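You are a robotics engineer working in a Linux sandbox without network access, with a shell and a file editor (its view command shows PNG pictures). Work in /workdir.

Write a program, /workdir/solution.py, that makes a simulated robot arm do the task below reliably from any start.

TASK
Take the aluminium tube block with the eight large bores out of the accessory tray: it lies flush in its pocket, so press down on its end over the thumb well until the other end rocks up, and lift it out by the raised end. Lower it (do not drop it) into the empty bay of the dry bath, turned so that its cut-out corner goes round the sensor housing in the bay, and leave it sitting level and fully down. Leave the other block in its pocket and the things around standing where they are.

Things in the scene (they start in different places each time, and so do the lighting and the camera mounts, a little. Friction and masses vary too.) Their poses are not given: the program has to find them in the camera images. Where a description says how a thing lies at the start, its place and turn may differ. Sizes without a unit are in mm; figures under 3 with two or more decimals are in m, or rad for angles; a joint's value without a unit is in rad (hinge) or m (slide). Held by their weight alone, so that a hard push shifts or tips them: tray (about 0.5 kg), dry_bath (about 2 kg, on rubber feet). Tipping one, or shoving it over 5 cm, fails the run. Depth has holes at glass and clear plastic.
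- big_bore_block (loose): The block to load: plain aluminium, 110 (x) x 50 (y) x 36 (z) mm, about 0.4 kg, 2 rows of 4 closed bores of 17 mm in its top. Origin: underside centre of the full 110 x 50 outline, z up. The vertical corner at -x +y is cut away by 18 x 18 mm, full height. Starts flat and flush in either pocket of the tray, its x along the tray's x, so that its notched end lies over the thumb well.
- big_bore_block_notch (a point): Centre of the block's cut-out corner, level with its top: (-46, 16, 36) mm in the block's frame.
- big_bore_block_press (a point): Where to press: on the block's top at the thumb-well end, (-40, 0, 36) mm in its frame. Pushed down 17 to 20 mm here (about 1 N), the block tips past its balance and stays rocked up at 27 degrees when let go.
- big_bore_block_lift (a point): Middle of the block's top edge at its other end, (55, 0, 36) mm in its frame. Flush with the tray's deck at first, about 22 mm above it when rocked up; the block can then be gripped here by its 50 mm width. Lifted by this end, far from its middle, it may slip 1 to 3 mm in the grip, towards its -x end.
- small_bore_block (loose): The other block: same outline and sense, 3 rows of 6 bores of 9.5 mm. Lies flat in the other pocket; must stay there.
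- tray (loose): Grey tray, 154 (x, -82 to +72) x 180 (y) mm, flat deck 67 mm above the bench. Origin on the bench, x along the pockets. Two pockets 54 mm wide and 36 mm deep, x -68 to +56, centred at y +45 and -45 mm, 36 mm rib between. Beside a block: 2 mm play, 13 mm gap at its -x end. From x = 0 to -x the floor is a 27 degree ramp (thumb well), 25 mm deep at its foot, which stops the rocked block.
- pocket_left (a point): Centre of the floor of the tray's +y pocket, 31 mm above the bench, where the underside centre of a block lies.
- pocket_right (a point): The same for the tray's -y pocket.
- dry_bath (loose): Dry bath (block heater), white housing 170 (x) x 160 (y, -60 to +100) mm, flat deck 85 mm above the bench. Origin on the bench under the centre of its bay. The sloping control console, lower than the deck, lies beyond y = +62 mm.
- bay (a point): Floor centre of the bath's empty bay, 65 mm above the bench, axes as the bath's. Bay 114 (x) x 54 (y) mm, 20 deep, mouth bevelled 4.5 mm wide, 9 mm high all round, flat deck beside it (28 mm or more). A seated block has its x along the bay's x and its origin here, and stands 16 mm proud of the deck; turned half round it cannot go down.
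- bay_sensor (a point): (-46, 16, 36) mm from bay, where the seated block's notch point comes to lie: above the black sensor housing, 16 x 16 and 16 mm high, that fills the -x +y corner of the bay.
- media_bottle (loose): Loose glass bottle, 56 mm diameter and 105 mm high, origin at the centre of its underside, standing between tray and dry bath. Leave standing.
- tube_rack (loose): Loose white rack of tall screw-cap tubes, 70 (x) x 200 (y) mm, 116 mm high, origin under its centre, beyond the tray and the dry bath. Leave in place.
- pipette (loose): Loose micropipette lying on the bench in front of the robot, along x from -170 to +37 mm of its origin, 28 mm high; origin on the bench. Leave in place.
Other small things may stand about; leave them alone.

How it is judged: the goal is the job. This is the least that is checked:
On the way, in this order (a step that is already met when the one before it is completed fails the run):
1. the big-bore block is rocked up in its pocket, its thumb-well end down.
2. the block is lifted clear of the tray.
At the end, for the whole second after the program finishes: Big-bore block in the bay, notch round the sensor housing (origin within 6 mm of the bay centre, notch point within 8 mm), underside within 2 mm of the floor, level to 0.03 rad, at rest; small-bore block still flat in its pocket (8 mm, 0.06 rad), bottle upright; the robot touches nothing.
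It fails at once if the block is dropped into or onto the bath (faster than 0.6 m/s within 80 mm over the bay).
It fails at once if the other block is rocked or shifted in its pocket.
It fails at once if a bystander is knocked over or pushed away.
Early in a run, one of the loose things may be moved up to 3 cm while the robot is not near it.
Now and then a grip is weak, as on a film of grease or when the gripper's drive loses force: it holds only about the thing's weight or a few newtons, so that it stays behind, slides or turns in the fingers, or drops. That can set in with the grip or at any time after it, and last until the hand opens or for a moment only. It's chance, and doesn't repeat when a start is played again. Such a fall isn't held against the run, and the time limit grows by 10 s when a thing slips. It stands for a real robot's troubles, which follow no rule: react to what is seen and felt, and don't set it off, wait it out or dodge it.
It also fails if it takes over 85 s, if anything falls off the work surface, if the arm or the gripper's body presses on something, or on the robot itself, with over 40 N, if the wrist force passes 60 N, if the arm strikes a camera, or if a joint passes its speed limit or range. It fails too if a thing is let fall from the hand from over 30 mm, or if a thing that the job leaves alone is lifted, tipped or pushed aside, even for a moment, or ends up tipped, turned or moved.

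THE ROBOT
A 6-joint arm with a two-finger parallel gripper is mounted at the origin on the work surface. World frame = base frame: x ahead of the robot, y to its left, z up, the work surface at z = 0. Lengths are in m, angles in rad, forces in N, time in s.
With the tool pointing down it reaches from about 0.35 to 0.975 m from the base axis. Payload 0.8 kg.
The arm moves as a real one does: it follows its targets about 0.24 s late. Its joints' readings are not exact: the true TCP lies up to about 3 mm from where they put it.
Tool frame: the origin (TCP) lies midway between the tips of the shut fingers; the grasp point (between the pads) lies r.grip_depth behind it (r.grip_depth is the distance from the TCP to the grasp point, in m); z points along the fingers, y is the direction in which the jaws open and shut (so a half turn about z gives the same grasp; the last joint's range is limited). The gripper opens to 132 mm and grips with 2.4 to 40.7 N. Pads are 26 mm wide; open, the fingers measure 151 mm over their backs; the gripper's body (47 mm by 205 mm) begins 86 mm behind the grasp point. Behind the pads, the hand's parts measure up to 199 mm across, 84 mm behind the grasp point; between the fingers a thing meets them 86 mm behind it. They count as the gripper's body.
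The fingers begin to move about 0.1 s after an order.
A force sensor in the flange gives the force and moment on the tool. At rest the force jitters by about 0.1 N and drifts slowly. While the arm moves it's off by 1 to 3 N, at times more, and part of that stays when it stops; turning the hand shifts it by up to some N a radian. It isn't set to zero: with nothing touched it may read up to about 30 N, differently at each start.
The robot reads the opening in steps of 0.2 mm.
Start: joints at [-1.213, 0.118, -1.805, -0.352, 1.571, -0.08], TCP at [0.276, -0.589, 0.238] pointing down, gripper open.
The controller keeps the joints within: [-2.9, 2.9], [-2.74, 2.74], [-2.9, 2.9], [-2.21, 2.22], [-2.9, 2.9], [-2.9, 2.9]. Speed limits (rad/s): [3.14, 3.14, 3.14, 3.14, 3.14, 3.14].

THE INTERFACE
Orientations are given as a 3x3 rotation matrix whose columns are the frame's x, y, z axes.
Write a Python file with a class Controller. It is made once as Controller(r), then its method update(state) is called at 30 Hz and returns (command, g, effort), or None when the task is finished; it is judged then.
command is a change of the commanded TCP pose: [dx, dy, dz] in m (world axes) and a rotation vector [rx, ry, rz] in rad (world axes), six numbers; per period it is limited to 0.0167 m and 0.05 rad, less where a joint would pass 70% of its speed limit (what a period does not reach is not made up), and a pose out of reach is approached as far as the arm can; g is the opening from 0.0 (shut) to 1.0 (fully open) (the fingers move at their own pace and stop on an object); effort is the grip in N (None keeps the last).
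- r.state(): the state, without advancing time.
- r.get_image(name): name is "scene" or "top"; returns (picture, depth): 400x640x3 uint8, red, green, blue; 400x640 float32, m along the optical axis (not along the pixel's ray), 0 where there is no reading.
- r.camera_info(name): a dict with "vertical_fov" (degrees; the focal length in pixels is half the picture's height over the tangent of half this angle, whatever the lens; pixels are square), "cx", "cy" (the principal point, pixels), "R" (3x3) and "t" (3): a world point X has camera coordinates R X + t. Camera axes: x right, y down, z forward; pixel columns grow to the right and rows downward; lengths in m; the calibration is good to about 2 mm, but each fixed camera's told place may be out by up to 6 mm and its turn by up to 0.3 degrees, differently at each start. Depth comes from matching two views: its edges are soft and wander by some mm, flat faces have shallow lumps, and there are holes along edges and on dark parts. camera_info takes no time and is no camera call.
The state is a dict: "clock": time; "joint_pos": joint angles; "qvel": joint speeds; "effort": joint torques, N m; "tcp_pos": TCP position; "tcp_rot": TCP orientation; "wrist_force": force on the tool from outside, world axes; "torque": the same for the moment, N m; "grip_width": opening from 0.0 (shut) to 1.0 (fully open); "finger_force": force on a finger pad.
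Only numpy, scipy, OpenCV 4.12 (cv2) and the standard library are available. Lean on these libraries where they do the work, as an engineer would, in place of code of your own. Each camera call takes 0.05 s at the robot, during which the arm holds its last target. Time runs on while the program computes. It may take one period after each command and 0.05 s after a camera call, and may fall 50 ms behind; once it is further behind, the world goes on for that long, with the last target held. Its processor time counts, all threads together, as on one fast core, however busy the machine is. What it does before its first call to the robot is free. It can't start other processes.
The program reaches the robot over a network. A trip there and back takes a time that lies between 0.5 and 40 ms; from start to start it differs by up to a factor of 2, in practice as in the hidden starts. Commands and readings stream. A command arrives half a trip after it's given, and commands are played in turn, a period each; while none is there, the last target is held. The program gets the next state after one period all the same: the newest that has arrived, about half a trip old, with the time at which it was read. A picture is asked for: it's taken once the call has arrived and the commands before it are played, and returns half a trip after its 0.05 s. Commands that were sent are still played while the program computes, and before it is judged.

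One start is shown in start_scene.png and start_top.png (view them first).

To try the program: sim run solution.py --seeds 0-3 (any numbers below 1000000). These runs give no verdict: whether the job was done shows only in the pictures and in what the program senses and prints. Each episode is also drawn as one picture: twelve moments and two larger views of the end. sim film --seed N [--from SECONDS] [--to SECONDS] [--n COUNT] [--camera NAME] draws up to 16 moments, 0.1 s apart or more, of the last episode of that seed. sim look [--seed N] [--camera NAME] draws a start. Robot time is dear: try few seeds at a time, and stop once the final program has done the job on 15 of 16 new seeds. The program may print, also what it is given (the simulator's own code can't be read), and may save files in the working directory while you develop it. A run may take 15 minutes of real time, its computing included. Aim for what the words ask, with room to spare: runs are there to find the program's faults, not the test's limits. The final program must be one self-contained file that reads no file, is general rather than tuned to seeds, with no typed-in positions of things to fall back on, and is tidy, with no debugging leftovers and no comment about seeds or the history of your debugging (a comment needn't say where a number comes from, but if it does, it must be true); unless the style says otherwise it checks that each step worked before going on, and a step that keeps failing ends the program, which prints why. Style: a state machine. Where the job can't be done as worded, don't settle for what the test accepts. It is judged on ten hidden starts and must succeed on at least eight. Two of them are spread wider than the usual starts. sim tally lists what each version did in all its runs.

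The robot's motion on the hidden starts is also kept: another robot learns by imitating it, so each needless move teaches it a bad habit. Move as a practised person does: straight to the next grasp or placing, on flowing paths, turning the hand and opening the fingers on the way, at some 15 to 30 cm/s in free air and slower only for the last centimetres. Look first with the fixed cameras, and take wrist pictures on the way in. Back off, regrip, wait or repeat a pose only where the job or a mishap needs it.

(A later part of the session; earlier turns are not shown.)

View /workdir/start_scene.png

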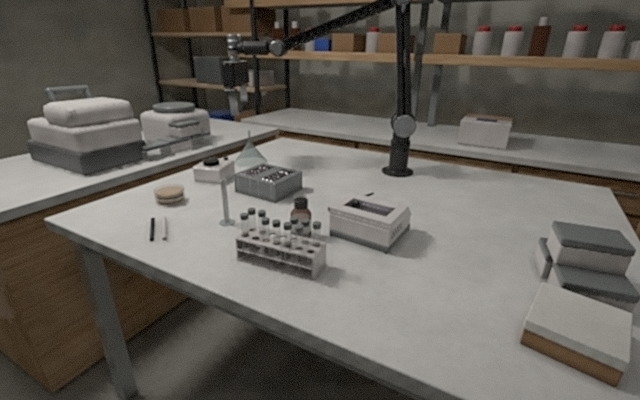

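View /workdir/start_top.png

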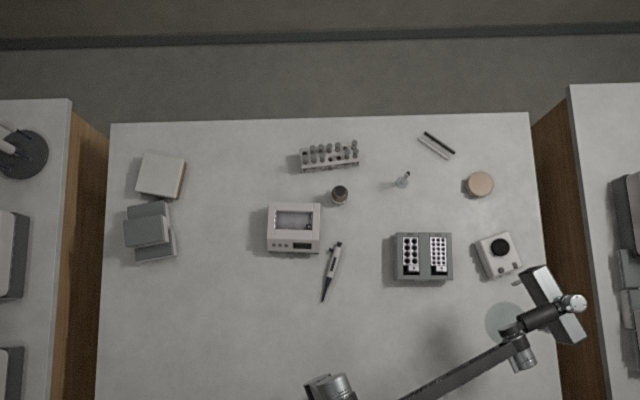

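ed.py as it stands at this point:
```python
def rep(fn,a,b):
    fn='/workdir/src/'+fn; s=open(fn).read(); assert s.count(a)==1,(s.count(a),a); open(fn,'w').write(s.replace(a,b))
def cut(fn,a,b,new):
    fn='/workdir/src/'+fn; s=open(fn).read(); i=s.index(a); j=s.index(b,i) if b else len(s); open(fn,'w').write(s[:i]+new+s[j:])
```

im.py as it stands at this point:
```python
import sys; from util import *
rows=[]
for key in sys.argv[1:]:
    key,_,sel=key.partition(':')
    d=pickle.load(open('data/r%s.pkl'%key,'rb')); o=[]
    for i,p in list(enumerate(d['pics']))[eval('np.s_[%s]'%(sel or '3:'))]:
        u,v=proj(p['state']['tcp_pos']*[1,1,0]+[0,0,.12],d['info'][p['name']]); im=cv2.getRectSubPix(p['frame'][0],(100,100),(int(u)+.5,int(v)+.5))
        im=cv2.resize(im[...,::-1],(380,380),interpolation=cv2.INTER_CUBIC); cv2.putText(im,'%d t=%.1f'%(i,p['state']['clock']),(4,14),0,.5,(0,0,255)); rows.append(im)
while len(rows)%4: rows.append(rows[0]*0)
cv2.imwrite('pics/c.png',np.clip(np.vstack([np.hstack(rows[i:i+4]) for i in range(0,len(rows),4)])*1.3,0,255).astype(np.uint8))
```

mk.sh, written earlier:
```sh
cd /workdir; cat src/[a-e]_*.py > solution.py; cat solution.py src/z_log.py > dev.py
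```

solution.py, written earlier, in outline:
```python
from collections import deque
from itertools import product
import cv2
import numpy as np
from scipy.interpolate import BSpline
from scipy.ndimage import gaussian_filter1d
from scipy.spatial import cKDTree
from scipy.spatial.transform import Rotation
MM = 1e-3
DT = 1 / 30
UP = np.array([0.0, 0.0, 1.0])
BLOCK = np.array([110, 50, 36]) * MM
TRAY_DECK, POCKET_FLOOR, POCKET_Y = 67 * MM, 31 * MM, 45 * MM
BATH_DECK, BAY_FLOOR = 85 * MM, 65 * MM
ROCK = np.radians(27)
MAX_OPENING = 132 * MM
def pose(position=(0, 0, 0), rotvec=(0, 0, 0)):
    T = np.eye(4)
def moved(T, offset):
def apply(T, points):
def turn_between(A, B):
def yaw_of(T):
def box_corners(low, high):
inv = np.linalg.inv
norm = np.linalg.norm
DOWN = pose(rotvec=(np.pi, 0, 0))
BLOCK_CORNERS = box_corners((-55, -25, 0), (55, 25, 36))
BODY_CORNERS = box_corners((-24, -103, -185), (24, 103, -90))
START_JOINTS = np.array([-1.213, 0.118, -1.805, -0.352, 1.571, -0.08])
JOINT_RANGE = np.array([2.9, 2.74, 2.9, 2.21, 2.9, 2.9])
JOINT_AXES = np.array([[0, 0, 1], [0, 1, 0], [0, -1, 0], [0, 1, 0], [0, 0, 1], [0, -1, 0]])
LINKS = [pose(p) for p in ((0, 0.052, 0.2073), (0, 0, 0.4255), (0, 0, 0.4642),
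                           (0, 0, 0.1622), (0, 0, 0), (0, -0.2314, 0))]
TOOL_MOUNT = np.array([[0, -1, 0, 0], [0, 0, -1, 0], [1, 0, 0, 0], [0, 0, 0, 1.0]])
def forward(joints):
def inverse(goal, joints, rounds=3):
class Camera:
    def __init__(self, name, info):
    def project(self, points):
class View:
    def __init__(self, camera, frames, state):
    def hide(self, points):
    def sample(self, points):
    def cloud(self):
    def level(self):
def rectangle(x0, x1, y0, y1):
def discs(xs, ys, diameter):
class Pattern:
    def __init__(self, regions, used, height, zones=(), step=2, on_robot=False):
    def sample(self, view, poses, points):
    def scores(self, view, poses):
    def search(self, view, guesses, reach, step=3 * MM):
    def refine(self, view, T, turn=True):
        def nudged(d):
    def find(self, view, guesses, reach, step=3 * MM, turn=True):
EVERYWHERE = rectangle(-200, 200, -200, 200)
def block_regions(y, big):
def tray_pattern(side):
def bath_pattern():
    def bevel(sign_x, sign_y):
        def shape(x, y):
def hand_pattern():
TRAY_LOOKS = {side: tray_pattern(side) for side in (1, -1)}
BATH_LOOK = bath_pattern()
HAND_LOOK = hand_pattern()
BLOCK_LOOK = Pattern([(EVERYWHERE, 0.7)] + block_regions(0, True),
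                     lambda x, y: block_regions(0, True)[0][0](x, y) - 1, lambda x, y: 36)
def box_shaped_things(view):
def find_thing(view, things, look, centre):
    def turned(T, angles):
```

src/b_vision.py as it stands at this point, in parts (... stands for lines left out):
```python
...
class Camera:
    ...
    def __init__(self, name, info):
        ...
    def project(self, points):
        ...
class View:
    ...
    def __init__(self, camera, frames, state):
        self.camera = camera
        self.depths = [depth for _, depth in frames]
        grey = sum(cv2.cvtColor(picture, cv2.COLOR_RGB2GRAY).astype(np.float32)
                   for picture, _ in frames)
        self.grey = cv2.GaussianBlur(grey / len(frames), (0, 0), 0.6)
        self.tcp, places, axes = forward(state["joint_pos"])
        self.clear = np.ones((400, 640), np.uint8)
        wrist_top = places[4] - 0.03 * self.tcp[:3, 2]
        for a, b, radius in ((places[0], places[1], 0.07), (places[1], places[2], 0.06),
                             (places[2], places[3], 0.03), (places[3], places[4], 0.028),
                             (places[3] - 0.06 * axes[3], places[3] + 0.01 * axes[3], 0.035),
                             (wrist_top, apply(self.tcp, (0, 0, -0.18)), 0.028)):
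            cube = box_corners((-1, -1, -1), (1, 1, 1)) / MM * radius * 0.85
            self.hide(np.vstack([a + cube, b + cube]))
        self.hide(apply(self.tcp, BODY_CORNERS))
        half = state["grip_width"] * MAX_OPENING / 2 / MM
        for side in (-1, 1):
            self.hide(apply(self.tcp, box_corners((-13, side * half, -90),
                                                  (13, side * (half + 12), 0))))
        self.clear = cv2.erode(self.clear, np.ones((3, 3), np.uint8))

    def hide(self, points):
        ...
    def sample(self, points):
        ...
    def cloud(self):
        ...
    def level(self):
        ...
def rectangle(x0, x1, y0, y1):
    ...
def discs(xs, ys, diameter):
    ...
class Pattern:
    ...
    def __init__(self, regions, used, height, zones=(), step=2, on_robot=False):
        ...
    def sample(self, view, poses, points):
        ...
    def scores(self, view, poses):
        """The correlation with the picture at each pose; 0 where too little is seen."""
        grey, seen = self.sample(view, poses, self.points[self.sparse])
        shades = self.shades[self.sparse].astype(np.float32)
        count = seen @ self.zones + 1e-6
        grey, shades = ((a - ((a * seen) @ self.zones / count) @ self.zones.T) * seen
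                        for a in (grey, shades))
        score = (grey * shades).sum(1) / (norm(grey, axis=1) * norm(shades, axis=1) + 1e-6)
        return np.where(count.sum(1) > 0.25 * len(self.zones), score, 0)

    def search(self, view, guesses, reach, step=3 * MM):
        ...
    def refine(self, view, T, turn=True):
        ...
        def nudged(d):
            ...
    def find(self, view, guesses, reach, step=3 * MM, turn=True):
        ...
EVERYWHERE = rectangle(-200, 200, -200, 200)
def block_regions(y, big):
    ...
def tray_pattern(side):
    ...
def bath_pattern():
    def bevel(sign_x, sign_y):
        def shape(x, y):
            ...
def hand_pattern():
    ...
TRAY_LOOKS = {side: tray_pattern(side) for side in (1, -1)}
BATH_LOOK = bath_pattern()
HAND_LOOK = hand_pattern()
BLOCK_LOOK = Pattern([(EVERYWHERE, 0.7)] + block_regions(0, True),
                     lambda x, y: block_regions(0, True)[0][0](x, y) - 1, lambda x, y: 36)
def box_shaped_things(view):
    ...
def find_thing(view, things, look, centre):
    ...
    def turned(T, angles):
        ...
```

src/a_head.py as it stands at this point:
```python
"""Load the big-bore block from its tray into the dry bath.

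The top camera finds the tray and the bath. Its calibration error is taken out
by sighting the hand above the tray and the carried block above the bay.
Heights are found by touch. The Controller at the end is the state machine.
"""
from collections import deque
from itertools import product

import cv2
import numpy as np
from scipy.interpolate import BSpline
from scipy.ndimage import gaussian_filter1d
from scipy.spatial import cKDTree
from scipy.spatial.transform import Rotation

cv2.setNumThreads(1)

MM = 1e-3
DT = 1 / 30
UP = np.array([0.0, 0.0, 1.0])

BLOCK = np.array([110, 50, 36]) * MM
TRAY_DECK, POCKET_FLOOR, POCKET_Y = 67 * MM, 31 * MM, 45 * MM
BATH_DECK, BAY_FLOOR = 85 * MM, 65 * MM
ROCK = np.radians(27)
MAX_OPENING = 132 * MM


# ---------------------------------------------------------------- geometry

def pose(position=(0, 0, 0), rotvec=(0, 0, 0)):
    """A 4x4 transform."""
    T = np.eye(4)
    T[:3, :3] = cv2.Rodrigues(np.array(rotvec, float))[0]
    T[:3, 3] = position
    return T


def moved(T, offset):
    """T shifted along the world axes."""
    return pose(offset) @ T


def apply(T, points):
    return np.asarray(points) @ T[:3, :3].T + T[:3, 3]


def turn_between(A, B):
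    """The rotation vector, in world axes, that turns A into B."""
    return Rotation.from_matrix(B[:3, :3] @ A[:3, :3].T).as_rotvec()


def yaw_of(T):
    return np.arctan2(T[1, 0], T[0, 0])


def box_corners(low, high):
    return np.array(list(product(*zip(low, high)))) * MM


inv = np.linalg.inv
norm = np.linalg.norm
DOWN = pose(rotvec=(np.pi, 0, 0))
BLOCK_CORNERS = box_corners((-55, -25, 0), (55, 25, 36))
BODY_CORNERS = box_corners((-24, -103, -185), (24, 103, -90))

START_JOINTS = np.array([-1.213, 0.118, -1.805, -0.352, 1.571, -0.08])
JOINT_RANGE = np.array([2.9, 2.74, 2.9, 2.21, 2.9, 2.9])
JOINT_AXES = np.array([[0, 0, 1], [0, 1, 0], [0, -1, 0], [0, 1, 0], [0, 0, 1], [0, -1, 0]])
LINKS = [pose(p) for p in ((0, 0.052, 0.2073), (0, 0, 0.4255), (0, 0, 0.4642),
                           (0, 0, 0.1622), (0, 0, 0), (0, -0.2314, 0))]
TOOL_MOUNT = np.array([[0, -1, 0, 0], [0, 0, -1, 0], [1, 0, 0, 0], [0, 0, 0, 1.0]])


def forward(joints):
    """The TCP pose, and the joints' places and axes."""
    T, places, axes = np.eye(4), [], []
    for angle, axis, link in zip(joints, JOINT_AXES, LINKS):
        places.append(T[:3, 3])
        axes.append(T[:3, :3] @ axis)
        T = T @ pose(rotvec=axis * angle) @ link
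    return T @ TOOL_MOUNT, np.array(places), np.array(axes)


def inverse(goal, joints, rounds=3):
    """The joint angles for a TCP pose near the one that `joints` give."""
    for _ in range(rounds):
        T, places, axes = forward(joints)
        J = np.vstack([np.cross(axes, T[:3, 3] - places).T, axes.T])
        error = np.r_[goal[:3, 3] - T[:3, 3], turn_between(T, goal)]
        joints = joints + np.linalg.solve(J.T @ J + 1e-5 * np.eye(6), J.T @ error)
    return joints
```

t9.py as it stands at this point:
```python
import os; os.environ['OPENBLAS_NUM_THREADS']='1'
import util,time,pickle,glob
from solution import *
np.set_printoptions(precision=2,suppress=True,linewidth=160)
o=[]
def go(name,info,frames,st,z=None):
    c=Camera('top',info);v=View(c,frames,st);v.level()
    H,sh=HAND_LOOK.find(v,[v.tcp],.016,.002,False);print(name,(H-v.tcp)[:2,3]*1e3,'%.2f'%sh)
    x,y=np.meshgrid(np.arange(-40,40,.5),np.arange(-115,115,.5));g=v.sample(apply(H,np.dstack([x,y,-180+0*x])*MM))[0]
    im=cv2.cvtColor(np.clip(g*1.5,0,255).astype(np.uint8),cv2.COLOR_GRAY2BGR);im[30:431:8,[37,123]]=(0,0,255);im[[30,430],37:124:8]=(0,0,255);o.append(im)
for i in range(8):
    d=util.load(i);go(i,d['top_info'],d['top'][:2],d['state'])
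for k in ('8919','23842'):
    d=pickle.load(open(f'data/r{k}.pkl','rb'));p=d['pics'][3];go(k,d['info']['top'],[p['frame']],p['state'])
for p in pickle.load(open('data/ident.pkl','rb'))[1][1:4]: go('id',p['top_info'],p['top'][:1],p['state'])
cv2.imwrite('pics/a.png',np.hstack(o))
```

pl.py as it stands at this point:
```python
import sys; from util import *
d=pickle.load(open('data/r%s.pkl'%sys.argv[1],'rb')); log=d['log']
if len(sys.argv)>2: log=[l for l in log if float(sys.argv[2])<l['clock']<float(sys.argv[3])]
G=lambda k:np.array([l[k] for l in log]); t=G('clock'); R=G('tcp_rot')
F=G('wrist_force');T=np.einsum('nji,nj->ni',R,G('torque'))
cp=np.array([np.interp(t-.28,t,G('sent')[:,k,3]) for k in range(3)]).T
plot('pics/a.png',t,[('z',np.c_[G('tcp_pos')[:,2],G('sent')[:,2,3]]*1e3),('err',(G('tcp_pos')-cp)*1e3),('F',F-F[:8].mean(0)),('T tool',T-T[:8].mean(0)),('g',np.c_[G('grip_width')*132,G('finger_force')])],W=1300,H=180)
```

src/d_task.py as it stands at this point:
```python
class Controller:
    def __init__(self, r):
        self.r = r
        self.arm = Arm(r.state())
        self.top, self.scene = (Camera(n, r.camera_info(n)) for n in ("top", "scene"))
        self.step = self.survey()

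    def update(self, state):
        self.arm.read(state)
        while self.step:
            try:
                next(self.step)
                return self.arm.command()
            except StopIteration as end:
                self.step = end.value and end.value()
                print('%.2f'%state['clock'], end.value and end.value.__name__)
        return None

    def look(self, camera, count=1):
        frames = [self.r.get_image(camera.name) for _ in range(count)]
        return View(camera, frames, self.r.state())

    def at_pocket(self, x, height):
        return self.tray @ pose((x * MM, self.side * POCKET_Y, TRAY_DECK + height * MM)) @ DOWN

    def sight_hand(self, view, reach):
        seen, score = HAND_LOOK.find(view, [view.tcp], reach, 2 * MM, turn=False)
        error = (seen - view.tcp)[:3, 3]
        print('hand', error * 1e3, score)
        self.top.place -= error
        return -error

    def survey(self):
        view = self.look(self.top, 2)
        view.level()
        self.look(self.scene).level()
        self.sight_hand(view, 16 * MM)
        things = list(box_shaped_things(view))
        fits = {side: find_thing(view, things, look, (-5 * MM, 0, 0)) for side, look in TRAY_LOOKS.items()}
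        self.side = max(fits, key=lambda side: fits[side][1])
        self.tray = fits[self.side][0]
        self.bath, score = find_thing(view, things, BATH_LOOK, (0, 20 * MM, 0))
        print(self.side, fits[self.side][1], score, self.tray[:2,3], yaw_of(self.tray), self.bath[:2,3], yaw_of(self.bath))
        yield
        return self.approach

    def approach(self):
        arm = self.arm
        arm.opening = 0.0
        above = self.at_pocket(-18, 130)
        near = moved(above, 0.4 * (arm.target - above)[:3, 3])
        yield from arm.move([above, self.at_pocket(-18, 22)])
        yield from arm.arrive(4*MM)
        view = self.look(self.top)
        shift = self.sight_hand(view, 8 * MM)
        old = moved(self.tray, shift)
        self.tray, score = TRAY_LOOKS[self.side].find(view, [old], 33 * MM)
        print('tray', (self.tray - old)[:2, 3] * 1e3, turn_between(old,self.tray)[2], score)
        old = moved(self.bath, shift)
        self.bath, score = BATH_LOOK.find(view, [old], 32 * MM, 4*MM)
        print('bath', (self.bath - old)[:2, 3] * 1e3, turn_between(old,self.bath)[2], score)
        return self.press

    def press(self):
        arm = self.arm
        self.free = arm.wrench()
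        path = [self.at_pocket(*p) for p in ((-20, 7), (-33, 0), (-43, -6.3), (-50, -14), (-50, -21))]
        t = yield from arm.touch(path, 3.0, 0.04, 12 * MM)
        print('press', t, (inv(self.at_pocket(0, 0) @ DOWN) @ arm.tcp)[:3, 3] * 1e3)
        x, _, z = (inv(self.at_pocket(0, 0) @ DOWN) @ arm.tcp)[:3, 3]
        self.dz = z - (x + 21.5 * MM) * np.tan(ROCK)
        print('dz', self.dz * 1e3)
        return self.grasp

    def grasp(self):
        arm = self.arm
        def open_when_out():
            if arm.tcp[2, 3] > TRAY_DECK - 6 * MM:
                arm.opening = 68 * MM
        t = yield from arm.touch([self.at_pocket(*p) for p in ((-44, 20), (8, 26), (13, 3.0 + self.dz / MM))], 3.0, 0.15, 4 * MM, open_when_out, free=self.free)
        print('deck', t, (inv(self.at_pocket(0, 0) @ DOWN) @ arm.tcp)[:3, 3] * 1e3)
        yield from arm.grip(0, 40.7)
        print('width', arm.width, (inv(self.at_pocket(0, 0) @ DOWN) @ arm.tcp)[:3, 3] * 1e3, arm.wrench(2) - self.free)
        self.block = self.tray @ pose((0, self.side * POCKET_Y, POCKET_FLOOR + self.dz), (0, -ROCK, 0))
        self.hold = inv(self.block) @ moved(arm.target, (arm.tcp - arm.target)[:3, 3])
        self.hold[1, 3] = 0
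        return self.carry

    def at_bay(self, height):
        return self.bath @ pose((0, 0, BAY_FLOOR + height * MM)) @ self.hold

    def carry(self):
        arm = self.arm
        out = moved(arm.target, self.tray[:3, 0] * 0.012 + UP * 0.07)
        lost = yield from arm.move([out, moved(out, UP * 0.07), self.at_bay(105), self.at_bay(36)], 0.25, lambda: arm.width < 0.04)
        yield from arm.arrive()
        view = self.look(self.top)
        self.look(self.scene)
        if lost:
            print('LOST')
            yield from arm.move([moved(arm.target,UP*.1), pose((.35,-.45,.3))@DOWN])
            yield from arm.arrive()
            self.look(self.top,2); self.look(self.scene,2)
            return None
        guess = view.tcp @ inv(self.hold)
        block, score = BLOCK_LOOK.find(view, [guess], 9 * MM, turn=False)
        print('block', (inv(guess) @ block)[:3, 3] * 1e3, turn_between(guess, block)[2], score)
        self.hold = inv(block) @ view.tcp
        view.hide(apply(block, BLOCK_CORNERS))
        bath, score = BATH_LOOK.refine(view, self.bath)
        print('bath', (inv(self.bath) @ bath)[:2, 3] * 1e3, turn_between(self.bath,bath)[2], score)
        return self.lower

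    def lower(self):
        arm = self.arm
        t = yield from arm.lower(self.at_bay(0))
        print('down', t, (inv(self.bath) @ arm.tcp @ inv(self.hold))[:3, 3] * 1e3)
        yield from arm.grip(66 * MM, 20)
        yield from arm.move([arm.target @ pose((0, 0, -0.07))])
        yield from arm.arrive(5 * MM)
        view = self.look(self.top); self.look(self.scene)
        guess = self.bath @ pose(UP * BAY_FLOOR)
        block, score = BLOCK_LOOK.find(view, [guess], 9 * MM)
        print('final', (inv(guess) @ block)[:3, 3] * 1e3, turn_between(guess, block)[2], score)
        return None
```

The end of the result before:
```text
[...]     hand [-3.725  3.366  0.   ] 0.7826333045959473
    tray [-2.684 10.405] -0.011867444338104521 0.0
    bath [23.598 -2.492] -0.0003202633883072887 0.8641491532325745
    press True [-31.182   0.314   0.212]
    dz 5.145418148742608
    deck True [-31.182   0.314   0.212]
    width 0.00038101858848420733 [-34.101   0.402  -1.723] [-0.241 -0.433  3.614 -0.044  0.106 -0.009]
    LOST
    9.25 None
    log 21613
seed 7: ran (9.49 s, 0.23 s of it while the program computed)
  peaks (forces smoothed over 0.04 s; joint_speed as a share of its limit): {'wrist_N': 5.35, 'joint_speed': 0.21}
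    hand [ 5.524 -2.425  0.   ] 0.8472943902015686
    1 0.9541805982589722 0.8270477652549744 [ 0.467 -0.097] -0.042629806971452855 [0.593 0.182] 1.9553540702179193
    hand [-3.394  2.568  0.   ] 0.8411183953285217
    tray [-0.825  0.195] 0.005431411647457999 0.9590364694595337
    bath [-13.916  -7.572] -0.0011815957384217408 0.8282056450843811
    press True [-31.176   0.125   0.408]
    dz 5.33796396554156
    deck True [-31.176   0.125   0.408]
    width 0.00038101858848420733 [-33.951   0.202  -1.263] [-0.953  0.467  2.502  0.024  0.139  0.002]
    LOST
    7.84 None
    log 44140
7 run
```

```bash
cd /workdir; cat > pr.py <<'E'
import sys,pickle; from solution import *
np.set_printoptions(precision=1,suppress=True,linewidth=160)
for k in sys.argv[2:]:
    d=pickle.load(open(f'data/r{k}.pkl','rb'));m=d['pics'][4]['mem'];P=inv(m['tray']@pose((0,m['side']*.045,.067)))
    L=d['log'];I=[i for i,l in enumerate(L) if l['step']=='press'];f0=np.mean([l['wrist_force'] for l in L[I[0]-5:I[0]+5]],0);print(k)
    for l in L[I[0]+18:I[-1]+int(sys.argv[1]):2]: print('%.2f'%l['clock'],(P@l['sent'])[:3,3]*1e3,apply(P,l['tcp_pos'])*1e3,P[:3,:3]@(l['wrist_force']-f0),'%.1f'%l['finger_force'])
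E
python3 pr.py 10 8919 23842 1743 44140 35046 2662
```

```text
8919
5.15 [-29.8   0.    1.7] [-19.    1.2  12.2] [-0.6 -0.8 -0.7] 0.0
5.22 [-32.1   0.    0.4] [-21.2  -0.1   8.8] [ 1.  -0.3  0.3] 0.0
5.28 [-34.4   0.   -0.9] [-23.1  -0.5   6.6] [ 0.9  0.  -0.1] 0.0
5.35 [-36.7   0.   -2.3] [-25.3  -0.8   4.7] [0.5 0.5 0.7] 0.0
5.42 [-38.9   0.   -3.8] [-27.8  -0.9   2.9] [ 0.2  0.4 -0.5] 0.0
5.48 [-41.1   0.   -5.3] [-30.1  -0.9   1.2] [ 0.6 -0.1  0.6] 0.3
5.55 [-43.2   0.   -7. ] [-32.   -0.9   0. ] [0.4 0.1 1.9] 0.5
5.62 [-45.2   0.   -8.8] [-34.8  -0.9  -1.8] [-0.4 -0.   1.4] 0.4
5.68 [-46.4   0.  -10.1] [-38.3  -0.9  -4.3] [0.7 0.5 0.6] 0.0
5.75 [-47.1   0.  -10.8] [-41.2  -0.5  -6. ] [ 0.7 -0.2  0.2] 0.0
5.82 [-47.6   0.  -11.6] [-43.4   0.5  -6.9] [0.5 0.2 0.3] 0.0
5.88 [-48.2   0.  -12.5] [-45.4   1.1  -7.9] [ 0.6 -0.   0.6] 0.0
5.95 [-48.6   0.  -13.4] [-46.5   1.   -8.8] [0.9 0.1 0.3] 0.0
6.02 [-49.    0.  -14.3] [-47.1   0.9  -9.7] [0.2 0.4 0.3] 0.0
6.08 [-49.3   0.  -15.3] [-47.7   0.6 -10.7] [ 0.2  0.6 -0.1] 0.0
6.15 [-49.5   0.  -16.2] [-48.3   0.5 -11.8] [0.3 0.3 0.1] 0.0
6.22 [-49.7   0.  -17.2] [-48.5   0.4 -12.7] [ 0.1 -0.5  1.5] 0.8
6.28 [-48.3   0.6 -12.3] [-48.4   0.6 -12.9] [-2.2 -1.8  4.2] 2.4
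6.35 [-47.9   0.5  -9.3] [-48.3   0.6 -13.1] [-3.5 -3.   7.7] 4.2
6.42 [-46.7   0.4  -3.6] [-48.3   0.6 -13.1] [-2.1 -2.2  4.9] 2.8
6.48 [-44.1   0.3   4.4] [-48.4   0.6 -13.1] [-0.8 -1.8  4.6] 2.2
6.55 [-39.3   0.2  13.1] [-48.8   0.4 -13. ] [ 1.4 -0.2  2.2] 0.4
23842
3.48 [-29.8   0.    1.7] [-22.4   0.7   9.7] [ 0.6 -0.2  0.1] 0.0
3.54 [-32.1   0.    0.4] [-23.7   0.5   7.6] [-0.   0.  -0.9] 0.0
3.61 [-34.4   0.   -0.9] [-25.4   0.3   5.7] [ 0.6  0.  -0.7] 0.0
3.67 [-36.7   0.   -2.3] [-27.3   0.1   4.1] [ 0.1 -0.2 -0.5] 0.0
3.74 [-38.9   0.   -3.7] [-29.4   0.    2.6] [ 0.8 -0.  -0.3] 0.0
3.81 [-41.1   0.   -5.3] [-31.3  -0.1   1.3] [0.2 0.2 0.3] 0.3
3.88 [-43.2   0.   -6.9] [-32.9  -0.1   0.3] [0.3 0.6 0.2] 0.4
3.94 [-45.2   0.   -8.7] [-35.5  -0.1  -1.4] [ 0.2 -0.3 -0.9] 0.0
4.01 [-46.4   0.  -10.1] [-38.9  -0.2  -3.4] [-0.2  0.4 -0.9] 0.0
4.08 [-47.1   0.  -10.8] [-41.1  -0.3  -4.8] [ 0.2  0.3 -0.4] 0.0
4.14 [-47.6   0.  -11.6] [-42.8  -0.5  -6.1] [0.6 0.1 0.1] 0.0
4.21 [-48.2   0.  -12.5] [-44.6  -0.2  -7.8] [ 0.4 -0.5 -0.4] 0.0
4.28 [-48.6   0.  -13.4] [-45.7  -0.1  -9.1] [ 0.5 -0.1 -0.3] 0.0
4.34 [-49.    0.  -14.3] [-46.6  -0.2 -10. ] [ 0.2 -0.2 -0.1] 0.0
4.41 [-49.3   0.  -15.3] [-47.3  -0.2 -10.9] [-0.1 -0.   0.3] 0.0
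4.47 [-49.5   0.  -16.2] [-47.9  -0.1 -11.9] [ 0.1 -0.3 -0.1] 0.0
4.54 [-49.7   0.  -17.2] [-48.4  -0.1 -12.8] [ 0.2 -0.3 -0.1] 0.0
4.61 [-49.8   0.  -18.2] [-48.5  -0.2 -13.5] [-0.6  0.8  2.1] 1.2
4.67 [-48.5  -0.4 -13.6] [-48.4  -0.4 -13.7] [-3.   3.1  6.5] 3.7
4.74 [-48.5  -0.4 -13.6] [-48.4  -1.2 -13.8] [-2.4  3.2  7.3] 4.0
4.81 [-48.5  -0.4 -13.6] [-48.5  -1.5 -13.7] [-2.2  2.8  6.5] 3.4
4.88 [-48.5  -0.4 -13.6] [-48.5  -1.5 -13.8] [-2.1  2.9  6.8] 3.5
1743
3.60 [-29.7   0.    1.7] [-22.5   0.4   9.5] [-0.5  0.3 -0.2] 0.0
3.67 [-32.    0.    0.4] [-23.9   0.2   7.4] [ 0.   0.3 -0.5] 0.0
3.73 [-34.3   0.   -0.9] [-25.6   0.1   5.5] [ 0.4  0.3 -0.6] 0.0
3.80 [-36.6   0.   -2.3] [-27.4  -0.    3.9] [ 0.2 -0.5 -0.1] 0.0
3.87 [-38.9   0.   -3.7] [-29.6  -0.    2.1] [ 0.4 -0.3 -0.5] 0.0
3.93 [-41.    0.   -5.2] [-31.4  -0.2   0.6] [-1.9  0.3  3.3] 1.6
4.00 [-43.1   0.   -6.9] [-33.3  -0.6  -0.8] [-1.3  1.4  4.1] 2.1
4.07 [-45.1   0.   -8.7] [-36.9  -0.7  -3.2] [-1.1  1.1  3. ] 1.3
4.13 [-46.4   0.  -10. ] [-40.7  -0.7  -6. ] [-0.6  0.5 -0.8] 0.0
4.20 [-47.   -0.  -10.8] [-42.3  -0.7  -7.1] [-0.1 -0.1 -0. ] 0.0
4.27 [-47.6  -0.  -11.6] [-43.2  -0.4  -7.8] [ 0.2  0.2 -0.1] 0.0
4.33 [-48.1   0.  -12.5] [-44.8  -0.1  -9. ] [0.2 0.3 0.3] 0.0
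4.40 [-48.6  -0.  -13.4] [-46.   -0.1 -10. ] [0.6 0.  0.3] 0.0
4.47 [-49.    0.  -14.3] [-46.7  -0.1 -10.5] [0.  0.5 0.3] 0.0
4.53 [-49.3   0.  -15.2] [-47.3  -0.2 -11.1] [-0.2  0.   0.2] 0.0
4.60 [-49.5   0.  -16.2] [-47.8  -0.2 -11.5] [0.2 0.  0.2] 0.0
4.67 [-49.7   0.  -17.2] [-48.1  -0.4 -11.7] [0.4 0.3 0.1] 0.0
4.73 [-49.8   0.  -18.2] [-48.2  -0.5 -11.9] [0.1 0.6 0.3] 0.0
4.80 [-49.9   0.  -19.2] [-48.1  -0.6 -12.3] [-1.4  0.9  2.4] 1.6
4.87 [-48.   -0.7 -12.4] [-47.9  -0.7 -12.6] [-5.7  3.4  8.8] 5.2
4.93 [-48.   -0.7 -12.4] [-47.   -1.1 -12.6] [-4.3  2.5  7.8] 4.5
5.00 [-48.   -0.7 -12.4] [-47.   -1.1 -12.6] [-3.5  2.1  7.3] 4.0
5.07 [-48.   -0.7 -12.4] [-47.   -1.  -12.6] [-2.8  1.6  7.2] 3.7
44140
4.15 [-29.8  -0.    1.7] [-22.6   0.6   9.7] [-0.5 -0.4  0.1] 0.0
4.22 [-32.2  -0.    0.4] [-23.8   0.4   7.5] [ 0.  -0.8 -0.3] 0.0
4.28 [-34.5   0.   -1. ] [-25.5   0.3   5.7] [ 0.3 -0.2 -0.3] 0.0
4.35 [-36.7  -0.   -2.4] [-27.3   0.2   3.9] [0.1 0.  0.1] 0.0
4.42 [-39.   -0.   -3.8] [-29.6   0.2   1.7] [ 0.8 -0.5  0.3] 0.0
4.48 [-31.2   0.1   0.4] [-31.2   0.1   0.4] [-2.1  0.7  4.3] 2.6
4.55 [-31.2   0.1   0.4] [-32.7   0.2  -0.5] [-0.8  0.6  3.5] 1.6
4.62 [-31.2   0.1   0.4] [-36.    0.2  -2.8] [-3.3  0.8  2.7] 1.9
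4.68 [-31.2   0.1   0.4] [-37.4   0.1  -4. ] [-4.   1.2  2.9] 2.3
4.75 [-31.2   0.1   0.4] [-34.8   0.2  -1.9] [-1.4  0.6  2.6] 1.4
35046
4.78 [-29.4  -0.    1.9] [-17.9  -0.3  13.5] [ 0.9 -0.2  0.8] 0.0
4.84 [-31.7  -0.    0.6] [-20.9  -0.3   9.8] [0.6 0.5 1. ] 0.0
4.91 [-34.    0.   -0.7] [-23.5  -0.2   7.2] [ 0.6  0.2 -0.3] 0.0
4.97 [-36.3   0.   -2.1] [-25.7   0.    5.3] [0.2 0.  0.2] 0.0
5.04 [-38.5  -0.   -3.5] [-28.3   0.1   3.1] [ 0.5  0.5 -0.1] 0.0
5.11 [-40.7   0.   -5. ] [-30.9   0.1   0.9] [-1.   0.   1.4] 0.9
5.17 [-32.5   0.3  -0.3] [-32.5   0.3  -0.3] [-1.7 -0.3  4.1] 2.0
5.24 [-32.5   0.3  -0.3] [-35.2   0.6  -2.3] [-1.5 -0.6  3.9] 2.3
5.31 [-32.5   0.3  -0.3] [-39.3   0.6  -5.6] [-2.  -0.4  1.3] 1.0
5.38 [-32.5   0.3  -0.3] [-39.7   2.3  -5.5] [-1.5  0.8 -0.6] 0.0
5.44 [-32.5   0.3  -0.3] [-35.9  -0.   -3.1] [0.5 0.2 1.5] 0.0
2662
4.11 [-30.3   0.    1.4] [-23.6  -0.2   9.5] [0.3 0.  0.6] 0.0
4.17 [-32.6   0.    0.1] [-24.7  -0.2   7.3] [0.7 0.3 0.1] 0.0
4.24 [-34.9   0.   -1.3] [-26.2  -0.1   5.4] [0.8 0.2 0.1] 0.0
4.31 [-37.2   0.   -2.6] [-27.9  -0.1   3.8] [ 0.6 -0.2  0.4] 0.0
4.38 [-39.4  -0.   -4.1] [-29.9  -0.1   1.7] [ 0.4 -0.4  0.5] 0.0
4.44 [-31.4  -0.2   0.5] [-31.4  -0.2   0.5] [-2.7  0.7  5.6] 2.7
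4.51 [-31.4  -0.2   0.5] [-32.7  -0.5  -0.5] [-2.5  0.9  6.3] 3.0
4.58 [-31.4  -0.2   0.5] [-35.9  -0.7  -2.7] [-5.4  1.8  7.5] 4.0
4.64 [-31.4  -0.2   0.5] [-37.4  -0.8  -4.4] [-2.5  0.8  1.3] 1.1
4.71 [-31.4  -0.2   0.5] [-36.1  -0.7  -3.2] [-0.6  0.7  1.2] 0.8
```

```bash
cd /workdir; python3 - <<'E'
from ed import *
f='b_vision.py'
cut(f,"        wrist_top =","        self.hide(apply(self.tcp, BODY",'''        for a, b, radius in ((places[0], places[1], 0.07), (places[1], places[2], 0.09),
                             (places[2] - 0.025 * axes[3], places[3] - 0.025 * axes[3], 0.026),
                             (places[3] - 0.065 * axes[3], places[3] + 0.005 * axes[3], 0.036),
                             (places[3], places[4], 0.023),
                             (apply(self.tcp, (0, 0, -0.27)), apply(self.tcp, (0, 0, -0.19)), 0.025)):
            self.hide(np.vstack([a + radius * BALL, b + radius * BALL]))
''')
rep(f,"> 0.25 * len","> 0.15 * len")
rep('a_head.py',"BODY_CORNERS = ","BALL = np.array([p / norm(p) for p in np.array(list(product((-1, 0, 1), repeat=3))) if p.any()])\nBODY_CORNERS = ")
E
sh mk.sh; cat > t10.py <<'E'
import os; os.environ['OPENBLAS_NUM_THREADS']='1'
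import pickle
from solution import *
np.set_printoptions(precision=2,suppress=True,linewidth=160)
o=[]
for k,i in (('22036',3),('2662',3),('35046',3),('21613',3),('1743',3),('44140',3),('8919',3),('8919',4)):
    d=pickle.load(open(f'data/r{k}.pkl','rb'));p=d['pics'][i];c=Camera('top',d['info']['top']);c.place=p['place']['top'];v=View(c,[p['frame']],p['state'])
    m=p['mem'];L=TRAY_LOOKS[m['side']];T,s=L.find(v,[m['tray']],.033);print(k,(T-m['tray'])[:2,3]*1e3,s,L.scores(v,[m['tray']]),L.sample(v,[T],L.points)[1].mean())
    im=p['frame'][0].copy();im[v.clear==0,2]+=40;u=c.project(v.tcp[:3,3]).astype(int);o.append(cv2.resize(im[u[1]-50:u[1]+70,u[0]-60:u[0]+60],None,fx=3,fy=3))
cv2.imwrite('pics/a.png',np.vstack([np.hstack(o[:4]),np.hstack(o[4:])]))
E
python3 t10.py
```

View /workdir/pics/a.png

```text
22036 [ 0.18 -0.16] 0.8226832151412964 [0.82] 0.2866112336670626
2662 [0.37 0.22] 0.8994885683059692 [0.9] 0.2684540980824707
35046 [-0.23 -0.14] 0.900692343711853 [0.9] 0.2818598337010012
21613 [-0.98  0.05] 0.8498337864875793 [0.83] 0.26692686237909385
1743 [0.01 0.38] 0.9117643237113953 [0.91] 0.3448158832513151
44140 [-0.49 -0.05] 0.9447453022003174 [0.94] 0.32750721194637705
8919 [-0.45  0.25] 0.7996794581413269 [0.79] 0.3970812828779908
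8919 [-7.   -3.93] 0.47375670075416565 [0.28] 0.9533344646190396
```

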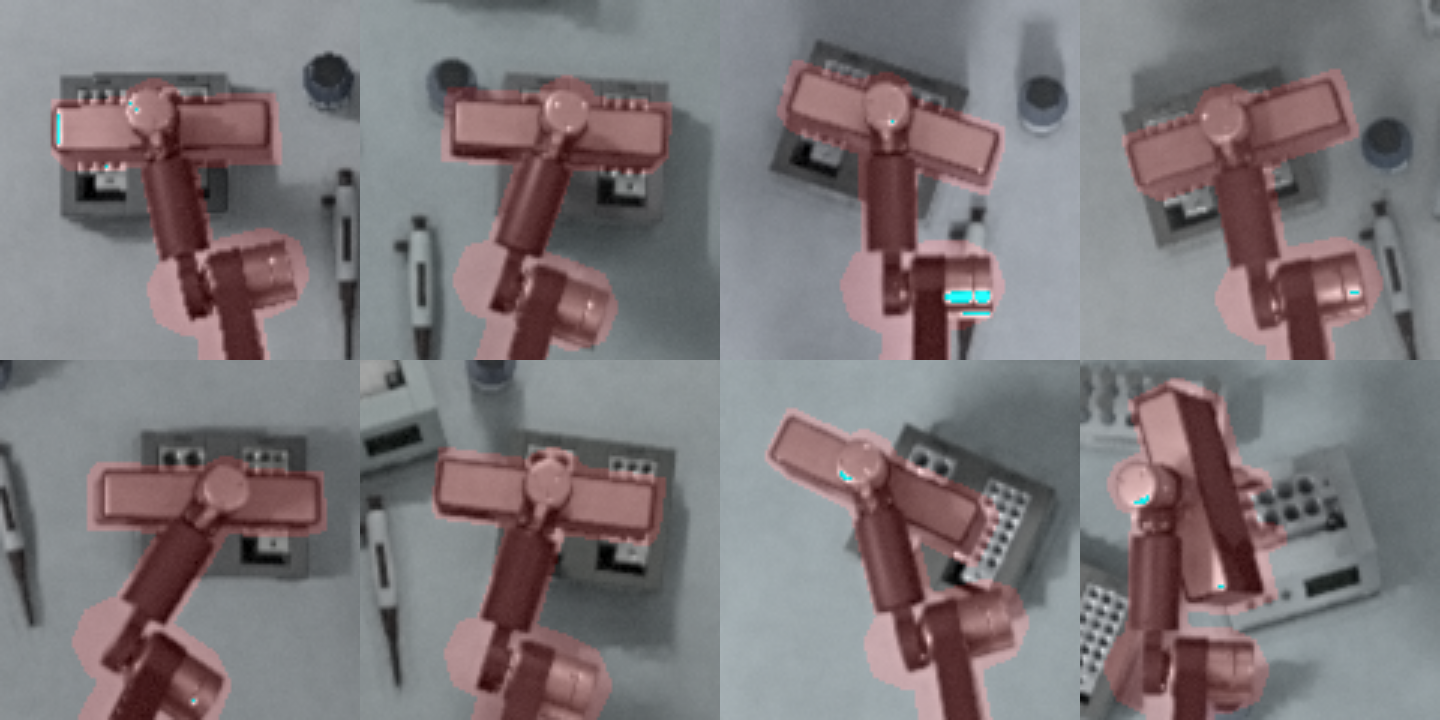

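```bash
cd /workdir; python3 - <<'E'
from ed import *
f='d_task.py'
cut(f,"    def press","    def at_bay",'''    def press(self):
        arm = self.arm
        self.free = arm.wrench()
        touches = []
        def stopped():
            pad = arm.state['finger_force']
            if pad > 0.1:
                touches.append(arm.tcp[2, 3])
            deep = touches and touches[0] - arm.tcp[2, 3] > 9 * MM
            return pad > (0.3 if deep else 6)
        path = [self.at_pocket(*p) for p in ((-21, 4), (-38, 0), (-47, -5.5), (-50, -13), (-50, -22))]
        t = (yield from arm.move(path, 0.04, stopped, creep=10 * MM, creep_speed=0.018)) or (yield from arm.wait(0.4, stopped))
        arm.target = moved(arm.target, (arm.tcp - arm.target)[:3, 3] + UP * 2 * MM)
        x, _, z = (inv(self.at_pocket(0, 0) @ DOWN) @ arm.tcp)[:3, 3]
        self.dz = touches[0] - TRAY_DECK + 0.3 * MM
        self.dx = x + 21.5 * MM - (z - self.dz) / np.tan(ROCK)
        print('press', t, np.array([x, z, self.dx, self.dz]) * 1e3)
        return self.grasp

    def grasp(self):
        arm = self.arm
        def touched():
            if arm.tcp[2, 3] > TRAY_DECK - 6 * MM:
                arm.opening = 68 * MM
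            return arm.width > 0.02 and arm.state['finger_force'] > 0.3
        t = yield from arm.move([self.at_pocket(*p) for p in ((-44, 20), (8, 26), (11 + self.dx / MM, 1.5 + self.dz / MM))], 0.15, touched, creep=3 * MM)
        print('deck', t, (inv(self.at_pocket(0, 0) @ DOWN) @ arm.tcp)[:3, 3] * 1e3)
        view = self.look(self.top)
        old = self.bath
        self.bath, score = BATH_LOOK.find(view, [old], 32 * MM, 4*MM)
        print('bath', (self.bath - old)[:2, 3] * 1e3, turn_between(old,self.bath)[2], score)
        yield from arm.grip(0, 40.7)
        print('width', arm.width, (inv(self.at_pocket(0, 0) @ DOWN) @ arm.tcp)[:3, 3] * 1e3, arm.wrench(2) - self.free)
        self.block = self.tray @ pose((self.dx, self.side * POCKET_Y, POCKET_FLOOR + self.dz), (0, -ROCK, 0))
        self.hold = inv(self.block) @ moved(arm.target, (arm.tcp - arm.target)[:3, 3])
        self.hold[1, 3] = 0
        return self.carry

''')
cut(f,"        old = moved(self.bath, shift)","        return self.press","        self.bath = moved(self.bath, shift)\n")
E
sh mk.sh; cat > go.sh <<'E'
sim run ${2:-dev.py} --seeds $1 | grep -v -e drawn -e printed | sed -E 's/([0-9]\.[0-9]{3})[0-9]+/\1/g; s/peaks \(.*\)://' | cut -c1-170
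E
sh go.sh 3-4
```

```text
seed 3: ran (14.86 s, 0.26 s of it while the program computed)
   {'wrist_N': 8.04, 'joint_speed': 0.28}
    hand [ 2.897 -0.551  0.   ] 0.850
    1 0.897 0.892 [ 0.562 -0.175] -0.040 [0.582 0.23 ] 1.153
    0.48 approach
    hand [-3.768 -0.208  0.   ] 0.860
    tray [0.421 0.09 ] -0.018 0.898
    3.32 press
    press True [-48.738 -12.516   0.566   1.65 ]
    5.15 grasp
    deck False [6.02  0.105 9.568]
    bath [20.79  -7.912] -8.140e-05 0.909
    width 0.049 [11.321  0.739  3.717] [-1.223  0.497  2.198  0.117  0.29   0.004]
    6.60 carry
    block [-7.033 -2.246 -0.006] 0.0 0.784
    bath [-1.118 -1.167] -0.003 0.839
    9.63 lower
    down 0.002 [ 0.347 -1.707 67.293]
    final [ 1.847 -1.507  0.   ] 0.027 0.735
    13.38 None
    log 2662
seed 4: ran (15.37 s, 0.3 s of it while the program computed)
   {'wrist_N': 7.67, 'joint_speed': 0.42}
    hand [-2.108  6.982  0.   ] 0.821
    -1 0.904 0.857 [0.569 0.149] -0.242 [ 0.612 -0.305] 1.178
    0.49 approach
    hand [-1.876 -3.218  0.   ] 0.814
    tray [-0.203 -0.16 ] -0.000 0.899
    4.03 press
    press True [-49.217 -13.202   1.682   1.777]
    5.89 grasp
    deck False [10.037 -4.36   8.271]
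    bath [17.697 -8.946] -0.004 0.868
    width 0.049 [12.678  0.662  4.053] [ 0.969 -0.291  0.46   0.016 -0.054  0.009]
    7.37 carry
    block [ 0.272  2.18  -0.001] 0.0 0.944
    bath [-1.214 -0.126] -0.008 0.942
    10.37 lower
    down 0.001 [-0.464 -0.951 66.738]
    final [-1.203 -1.267  0.   ] 0.001 0.930
    13.92 None
    log 35046
2 run
```

```bash
cd /workdir; cat > lo.py <<'E'
import sys,pickle; from solution import *
np.set_printoptions(precision=1,suppress=True,linewidth=160)
for k in sys.argv[1:]:
    d=pickle.load(open(f'data/r{k}.pkl','rb'));m=d['pics'][-1]['mem'];G=m['bath']@pose(UP*.065)@m['hold'];R=m['bath'][:3,:3].T
    L=d['log'];I=[i for i,l in enumerate(L) if l['step']=='lower'];f0=np.mean([l['wrist_force'] for l in L[I[0]-8:I[0]]],0);print(k)
    for l in L[I[0]:I[0]+84:3]: print('%.2f'%l['clock'],R@(l['sent']-G)[:3,3]*1e3,R@(l['tcp_pos']-G[:3,3])*1e3,R@(l['wrist_force']-f0),R@turn_between(G,l['tcp_rot'])*57.3,'%.1f'%l['finger_force'])
E
python3 lo.py 2662; python3 im.py 2662:3:7 35046:3:7;  sh go.sh 8-13
```

View /workdir/pics/c.png

```text
2662
9.63 [-6.2 -2.  34.8] [-8.5 -3.8 36.8] [ 0.7  0.6 -0.3] [ 0.1 -0.2 -0.4] 40.7
9.91 [-3.5 -1.1 31.3] [-4.4  0.2 36.5] [ 0.2 -0.3  0.1] [-0.  -0.1  0.3] 40.7
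10.01 [-0.9 -0.3 27.8] [-3.3  0.7 36. ] [ 0.1 -0.2 -0.1] [-0.1 -0.   0.4] 40.7
10.11 [ 0.   0.  24.3] [-2.1  1.6 33.4] [ 1.   0.3 -0.4] [ 0.1 -0.1  0.5] 40.7
10.21 [ 0.   0.  21.1] [-2.   1.5 29.8] [ 0.  -0.1 -0.3] [0.1 0.2 0.4] 40.7
10.31 [ 0.   0.  18.3] [-0.6  1.  27. ] [-0.2  0.4 -0.2] [0.  0.  0.2] 40.7
10.41 [ 0.   0.  15.7] [ 0.1  0.2 24.6] [ 0.2  0.2 -0.7] [-0.1  0.   0.2] 40.7
10.51 [ 0.   0.  13.4] [ 1.  -0.2 22.3] [ 0.3  0.7 -0. ] [-0.1 -0.1  0.1] 40.7
10.61 [ 0.   0.  11.3] [ 1.9 -1.2 20.8] [ 0.3  0.  -0.4] [-0.2 -0.2  0.1] 40.7
10.71 [0.  0.  9.5] [ 2.6 -1.8 19.2] [ 0.4 -0.2 -0.3] [-0.3 -0.3  0.1] 40.7
10.81 [0.  0.  7.8] [ 3.4 -2.1 17.6] [ 0.8  0.2 -0.1] [-0.3 -0.4  0.1] 40.7
10.91 [0.  0.  6.3] [ 2.2 -1.8 14.7] [ 0.1 -0.1  0.4] [-0.3 -0.2  0.1] 40.7
11.01 [0.  0.  4.9] [ 0.9 -0.7 10.8] [ 0.9 -0.4 -0.6] [-0.  -0.1 -0. ] 40.7
11.11 [0.  0.  3.6] [ 0.2 -0.5  8.5] [ 0.4 -0.  -0.3] [-0.  -0.1 -0. ] 40.7
11.21 [0.  0.  2.4] [ 0.3 -0.5  7. ] [ 0.9 -0.2 -0. ] [-0.  -0.1 -0.1] 40.7
11.31 [0.  0.  1.2] [-0.  -0.3  5.3] [ 0.6 -0.  -0.7] [ 0.  -0.1 -0. ] 40.7
11.41 [0. 0. 0.] [-0.2 -0.1  3.9] [ 0.7  0.1 -0.3] [ 0. -0. -0.] 40.7
11.51 [ 0.   0.  -1.2] [-0.2 -0.2  2.7] [ 0.7  0.5 -0.2] [-0.  -0.  -0.1] 40.7
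11.61 [ 0.   0.  -2.4] [-0.1 -0.7  2.3] [0.4 0.7 1.5] [-0.1 -0.  -0. ] 40.7
11.71 [ 0.3 -1.4  1.8] [ 0.3 -1.4  2.3] [0.4 1.  3.3] [-0.2 -0.   0.3] 40.7
11.81 [ 0.3 -1.4  1.8] [ 0.8 -2.   2.3] [-0.2  1.4  4.7] [-0.4 -0.   0.4] 20.0
11.91 [ 0.3 -1.4  1.8] [ 0.8 -2.9  2.5] [ 0.6 -0.8  4.2] [-1.   0.1 -0.3] 0.0
12.01 [ 0.3 -1.4  1.8] [ 0.6 -2.1  2.1] [ 0.7 -0.3  3.7] [-0.6  0.  -0.2] 0.0
12.11 [ 0.3 -1.4  1.8] [ 0.4 -1.   1.6] [0.5 0.1 4.5] [-0.3  0.1 -0.1] 0.0
12.21 [ 1.1 -1.4  3.3] [ 0.4 -0.6  1.5] [0.6 0.4 4.5] [-0.2  0.1 -0. ] 0.0
12.31 [ 4.5 -1.4  9.9] [ 0.4 -0.3  1.2] [ 0.8 -0.1  4.3] [-0.1  0.1  0. ] 0.0
12.41 [10.6 -1.4 21.9] [-0.3  0.4  0.8] [ 0.5 -0.4  4.4] [0.1 0.2 0. ] 0.0
12.51 [19.1 -1.4 38.6] [-0.6  1.3  1.9] [0.4 0.6 3.4] [ 0.4  0.4 -0. ] 0.0
seed 8: ran (16.35 s, 0.28 s of it while the program computed)
   {'wrist_N': 7.55, 'joint_speed': 0.26}
    hand [-1.552 -6.234  0.   ] 0.798
    1 0.934 0.861 [0.516 0.313] 0.573 [ 0.463 -0.117] 1.417
    0.52 approach
    hand [-1.468  2.23   0.   ] 0.748
    tray [-0.165  0.12 ] 0.000 0.916
    4.78 press
    press True [-49.01  -13.367   1.004   1.161]
    6.63 grasp
    deck False [ 7.501 -1.255  8.12 ]
    bath [15.42   3.256] -0.000 0.901
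    width 0.049 [11.74   1.643  3.272] [-0.648 -0.854  1.084 -0.097  0.193  0.011]
    8.11 carry
    block [-1.587 -0.515  0.009] 0.0 0.925
    bath [-2.383 -0.478] -0.020 0.920
    11.31 lower
    down 0.000 [-0.039 -1.022 66.009]
    final [-1.002 -0.985  0.   ] 0.007 0.906
    14.89 None
    log 39050
seed 9: ran (14.7 s, 0.24 s of it while the program computed)
   {'wrist_N': 6.95, 'joint_speed': 0.35}
    hand [7.454 3.931 0.   ] 0.881
    -1 0.901 0.949 [ 0.601 -0.212] -0.078 [0.642 0.101] 2.067
    0.45 approach
    hand [-1.31   1.567  0.   ] 0.907
    tray [ 0.133 -0.192] -0.005 0.866
    3.02 press
    press True [-48.746 -13.227   2.01    1.68 ]
    4.95 grasp
    deck False [8.286 1.21  8.41 ]
    bath [18.9    7.115] -0.002 0.952
    width 0.049 [13.201  1.41   3.787] [-1.099 -0.185  0.438  0.073  0.164  0.006]
    6.43 carry
    block [-3.654  2.789  0.026] 0.0 0.913
    bath [-2.963 -1.159] -0.026 0.828
    9.70 lower
    down 0.001 [-0.949 -0.803 66.722]
    final [-2.132 -0.961  0.   ] 0.013 0.865
    13.22 None
    log 10093
seed 10: ran (15.86 s, 0.42 s of it while the program computed)
   {'wrist_N': 6.34, 'joint_speed': 0.53}
    hand [1.123 5.277 0.   ] 0.876
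    -1 0.897 0.918 [0.515 0.168] -0.137 [ 0.482 -0.332] 1.979
    0.62 approach
    hand [-2.686 -1.554  0.   ] 0.722
    tray [ 0.099 -0.127] -0.001 0.779
    4.15 press
    press True [-48.951 -12.408  -0.363   1.394]
    5.96 grasp
    deck False [ 7.524 -4.288  8.666]
    bath [  6.67  -19.961] -0.005 0.904
    width 0.049 [10.875 -0.549  3.561] [-0.882 -0.832  1.46  -0.032  0.145  0.003]
    7.41 carry
    block [ 3.046 -2.094 -0.011] 0.0 0.906
    bath [-1.312 -1.307] -0.014 0.946
    10.74 lower
    down 0.001 [-1.855 -0.223 66.99 ]
    final [-2.777  0.575  0.   ] 0.002 0.895
    14.39 None
    log 28422
seed 11: ran (15.21 s, 0.33 s of it while the program computed)
   {'wrist_N': 17.11, 'joint_speed': 0.48}
    hand [-4.812 -2.25   0.   ] 0.790
    -1 0.882 0.953 [0.496 0.334] -0.512 [ 0.628 -0.174] 1.128
    0.54 approach
    hand [-5.71   1.814  0.   ] 0.718
    tray [ 0.392 -0.112] -0.003 0.779
    4.67 press
    press True [-51.904 -15.29  -28.892 -14.519]
    6.88 grasp
    deck True [-0.027 -6.173  9.437]
    bath [-8.449 25.548] -9.214e-05 0.949
    width 0.000 [-2.027  3.777  1.136] [-1.934 -3.225 10.692 -0.699  0.209 -0.062]
    8.56 carry
    LOST
    13.56 None
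    log 12532
seed 12: ran (14.62 s, 0.24 s of it while the program computed)
   {'wrist_N': 8.62, 'joint_speed': 0.32}
    hand [-0.715  2.598  0.   ] 0.808
    1 0.917 0.875 [ 0.552 -0.261] -0.390 [0.45  0.173] 1.108
    0.51 approach
    hand [0.566 1.885 0.   ] 0.852
    tray [-0.114 -0.228] -0.005 0.874
    3.14 press
    press True [-48.713 -12.926   1.736   1.824]
    4.99 grasp
    deck False [ 7.777 -0.896  8.852]
    bath [-13.221   9.212] 0.003 0.878
    width 0.049 [12.452  0.173  3.863] [-0.641 -0.074  1.587  0.105  0.206  0.001]
    6.47 carry
    block [-1.414 -0.469  0.003] 0.0 0.928
    bath [-4.509 -2.15 ] -0.041 0.945
    9.68 lower
    down 0.001 [-0.523 -1.368 66.503]
    final [-0.518 -1.662  0.   ] 0.008 0.911
    13.14 None
    log 11270
seed 13: ran (14.19 s, 0.28 s of it while the program computed)
   {'wrist_N': 7.69, 'joint_speed': 0.21}
    hand [10.741  6.508  0.   ] 0.866
    1 0.927 0.918 [ 0.463 -0.286] -0.015 [0.581 0.141] 0.967
    0.47 approach
    hand [-0.812  3.676  0.   ] 0.811
    tray [0.052 0.335] -0.001 0.918
    2.87 press
    press True [-48.936 -12.736   0.621   1.56 ]
    4.70 grasp
    deck False [9.433 5.856 8.926]
    bath [ -6.382 -27.106] -0.001 0.927
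    width 0.049 [11.096  0.174  3.454] [-1.536  1.002  1.833  0.22   0.358 -0.007]
    6.15 carry
    block [-4.838 -1.496  0.009] 0.0 0.890
    bath [1.77  0.621] 0.024 0.798
    9.22 lower
    down 0.002 [ 0.605 -1.288 67.263]
    final [ 2.238 -0.866  0.   ] 0.001 0.871
    12.73 None
    log 9650
6 run
```

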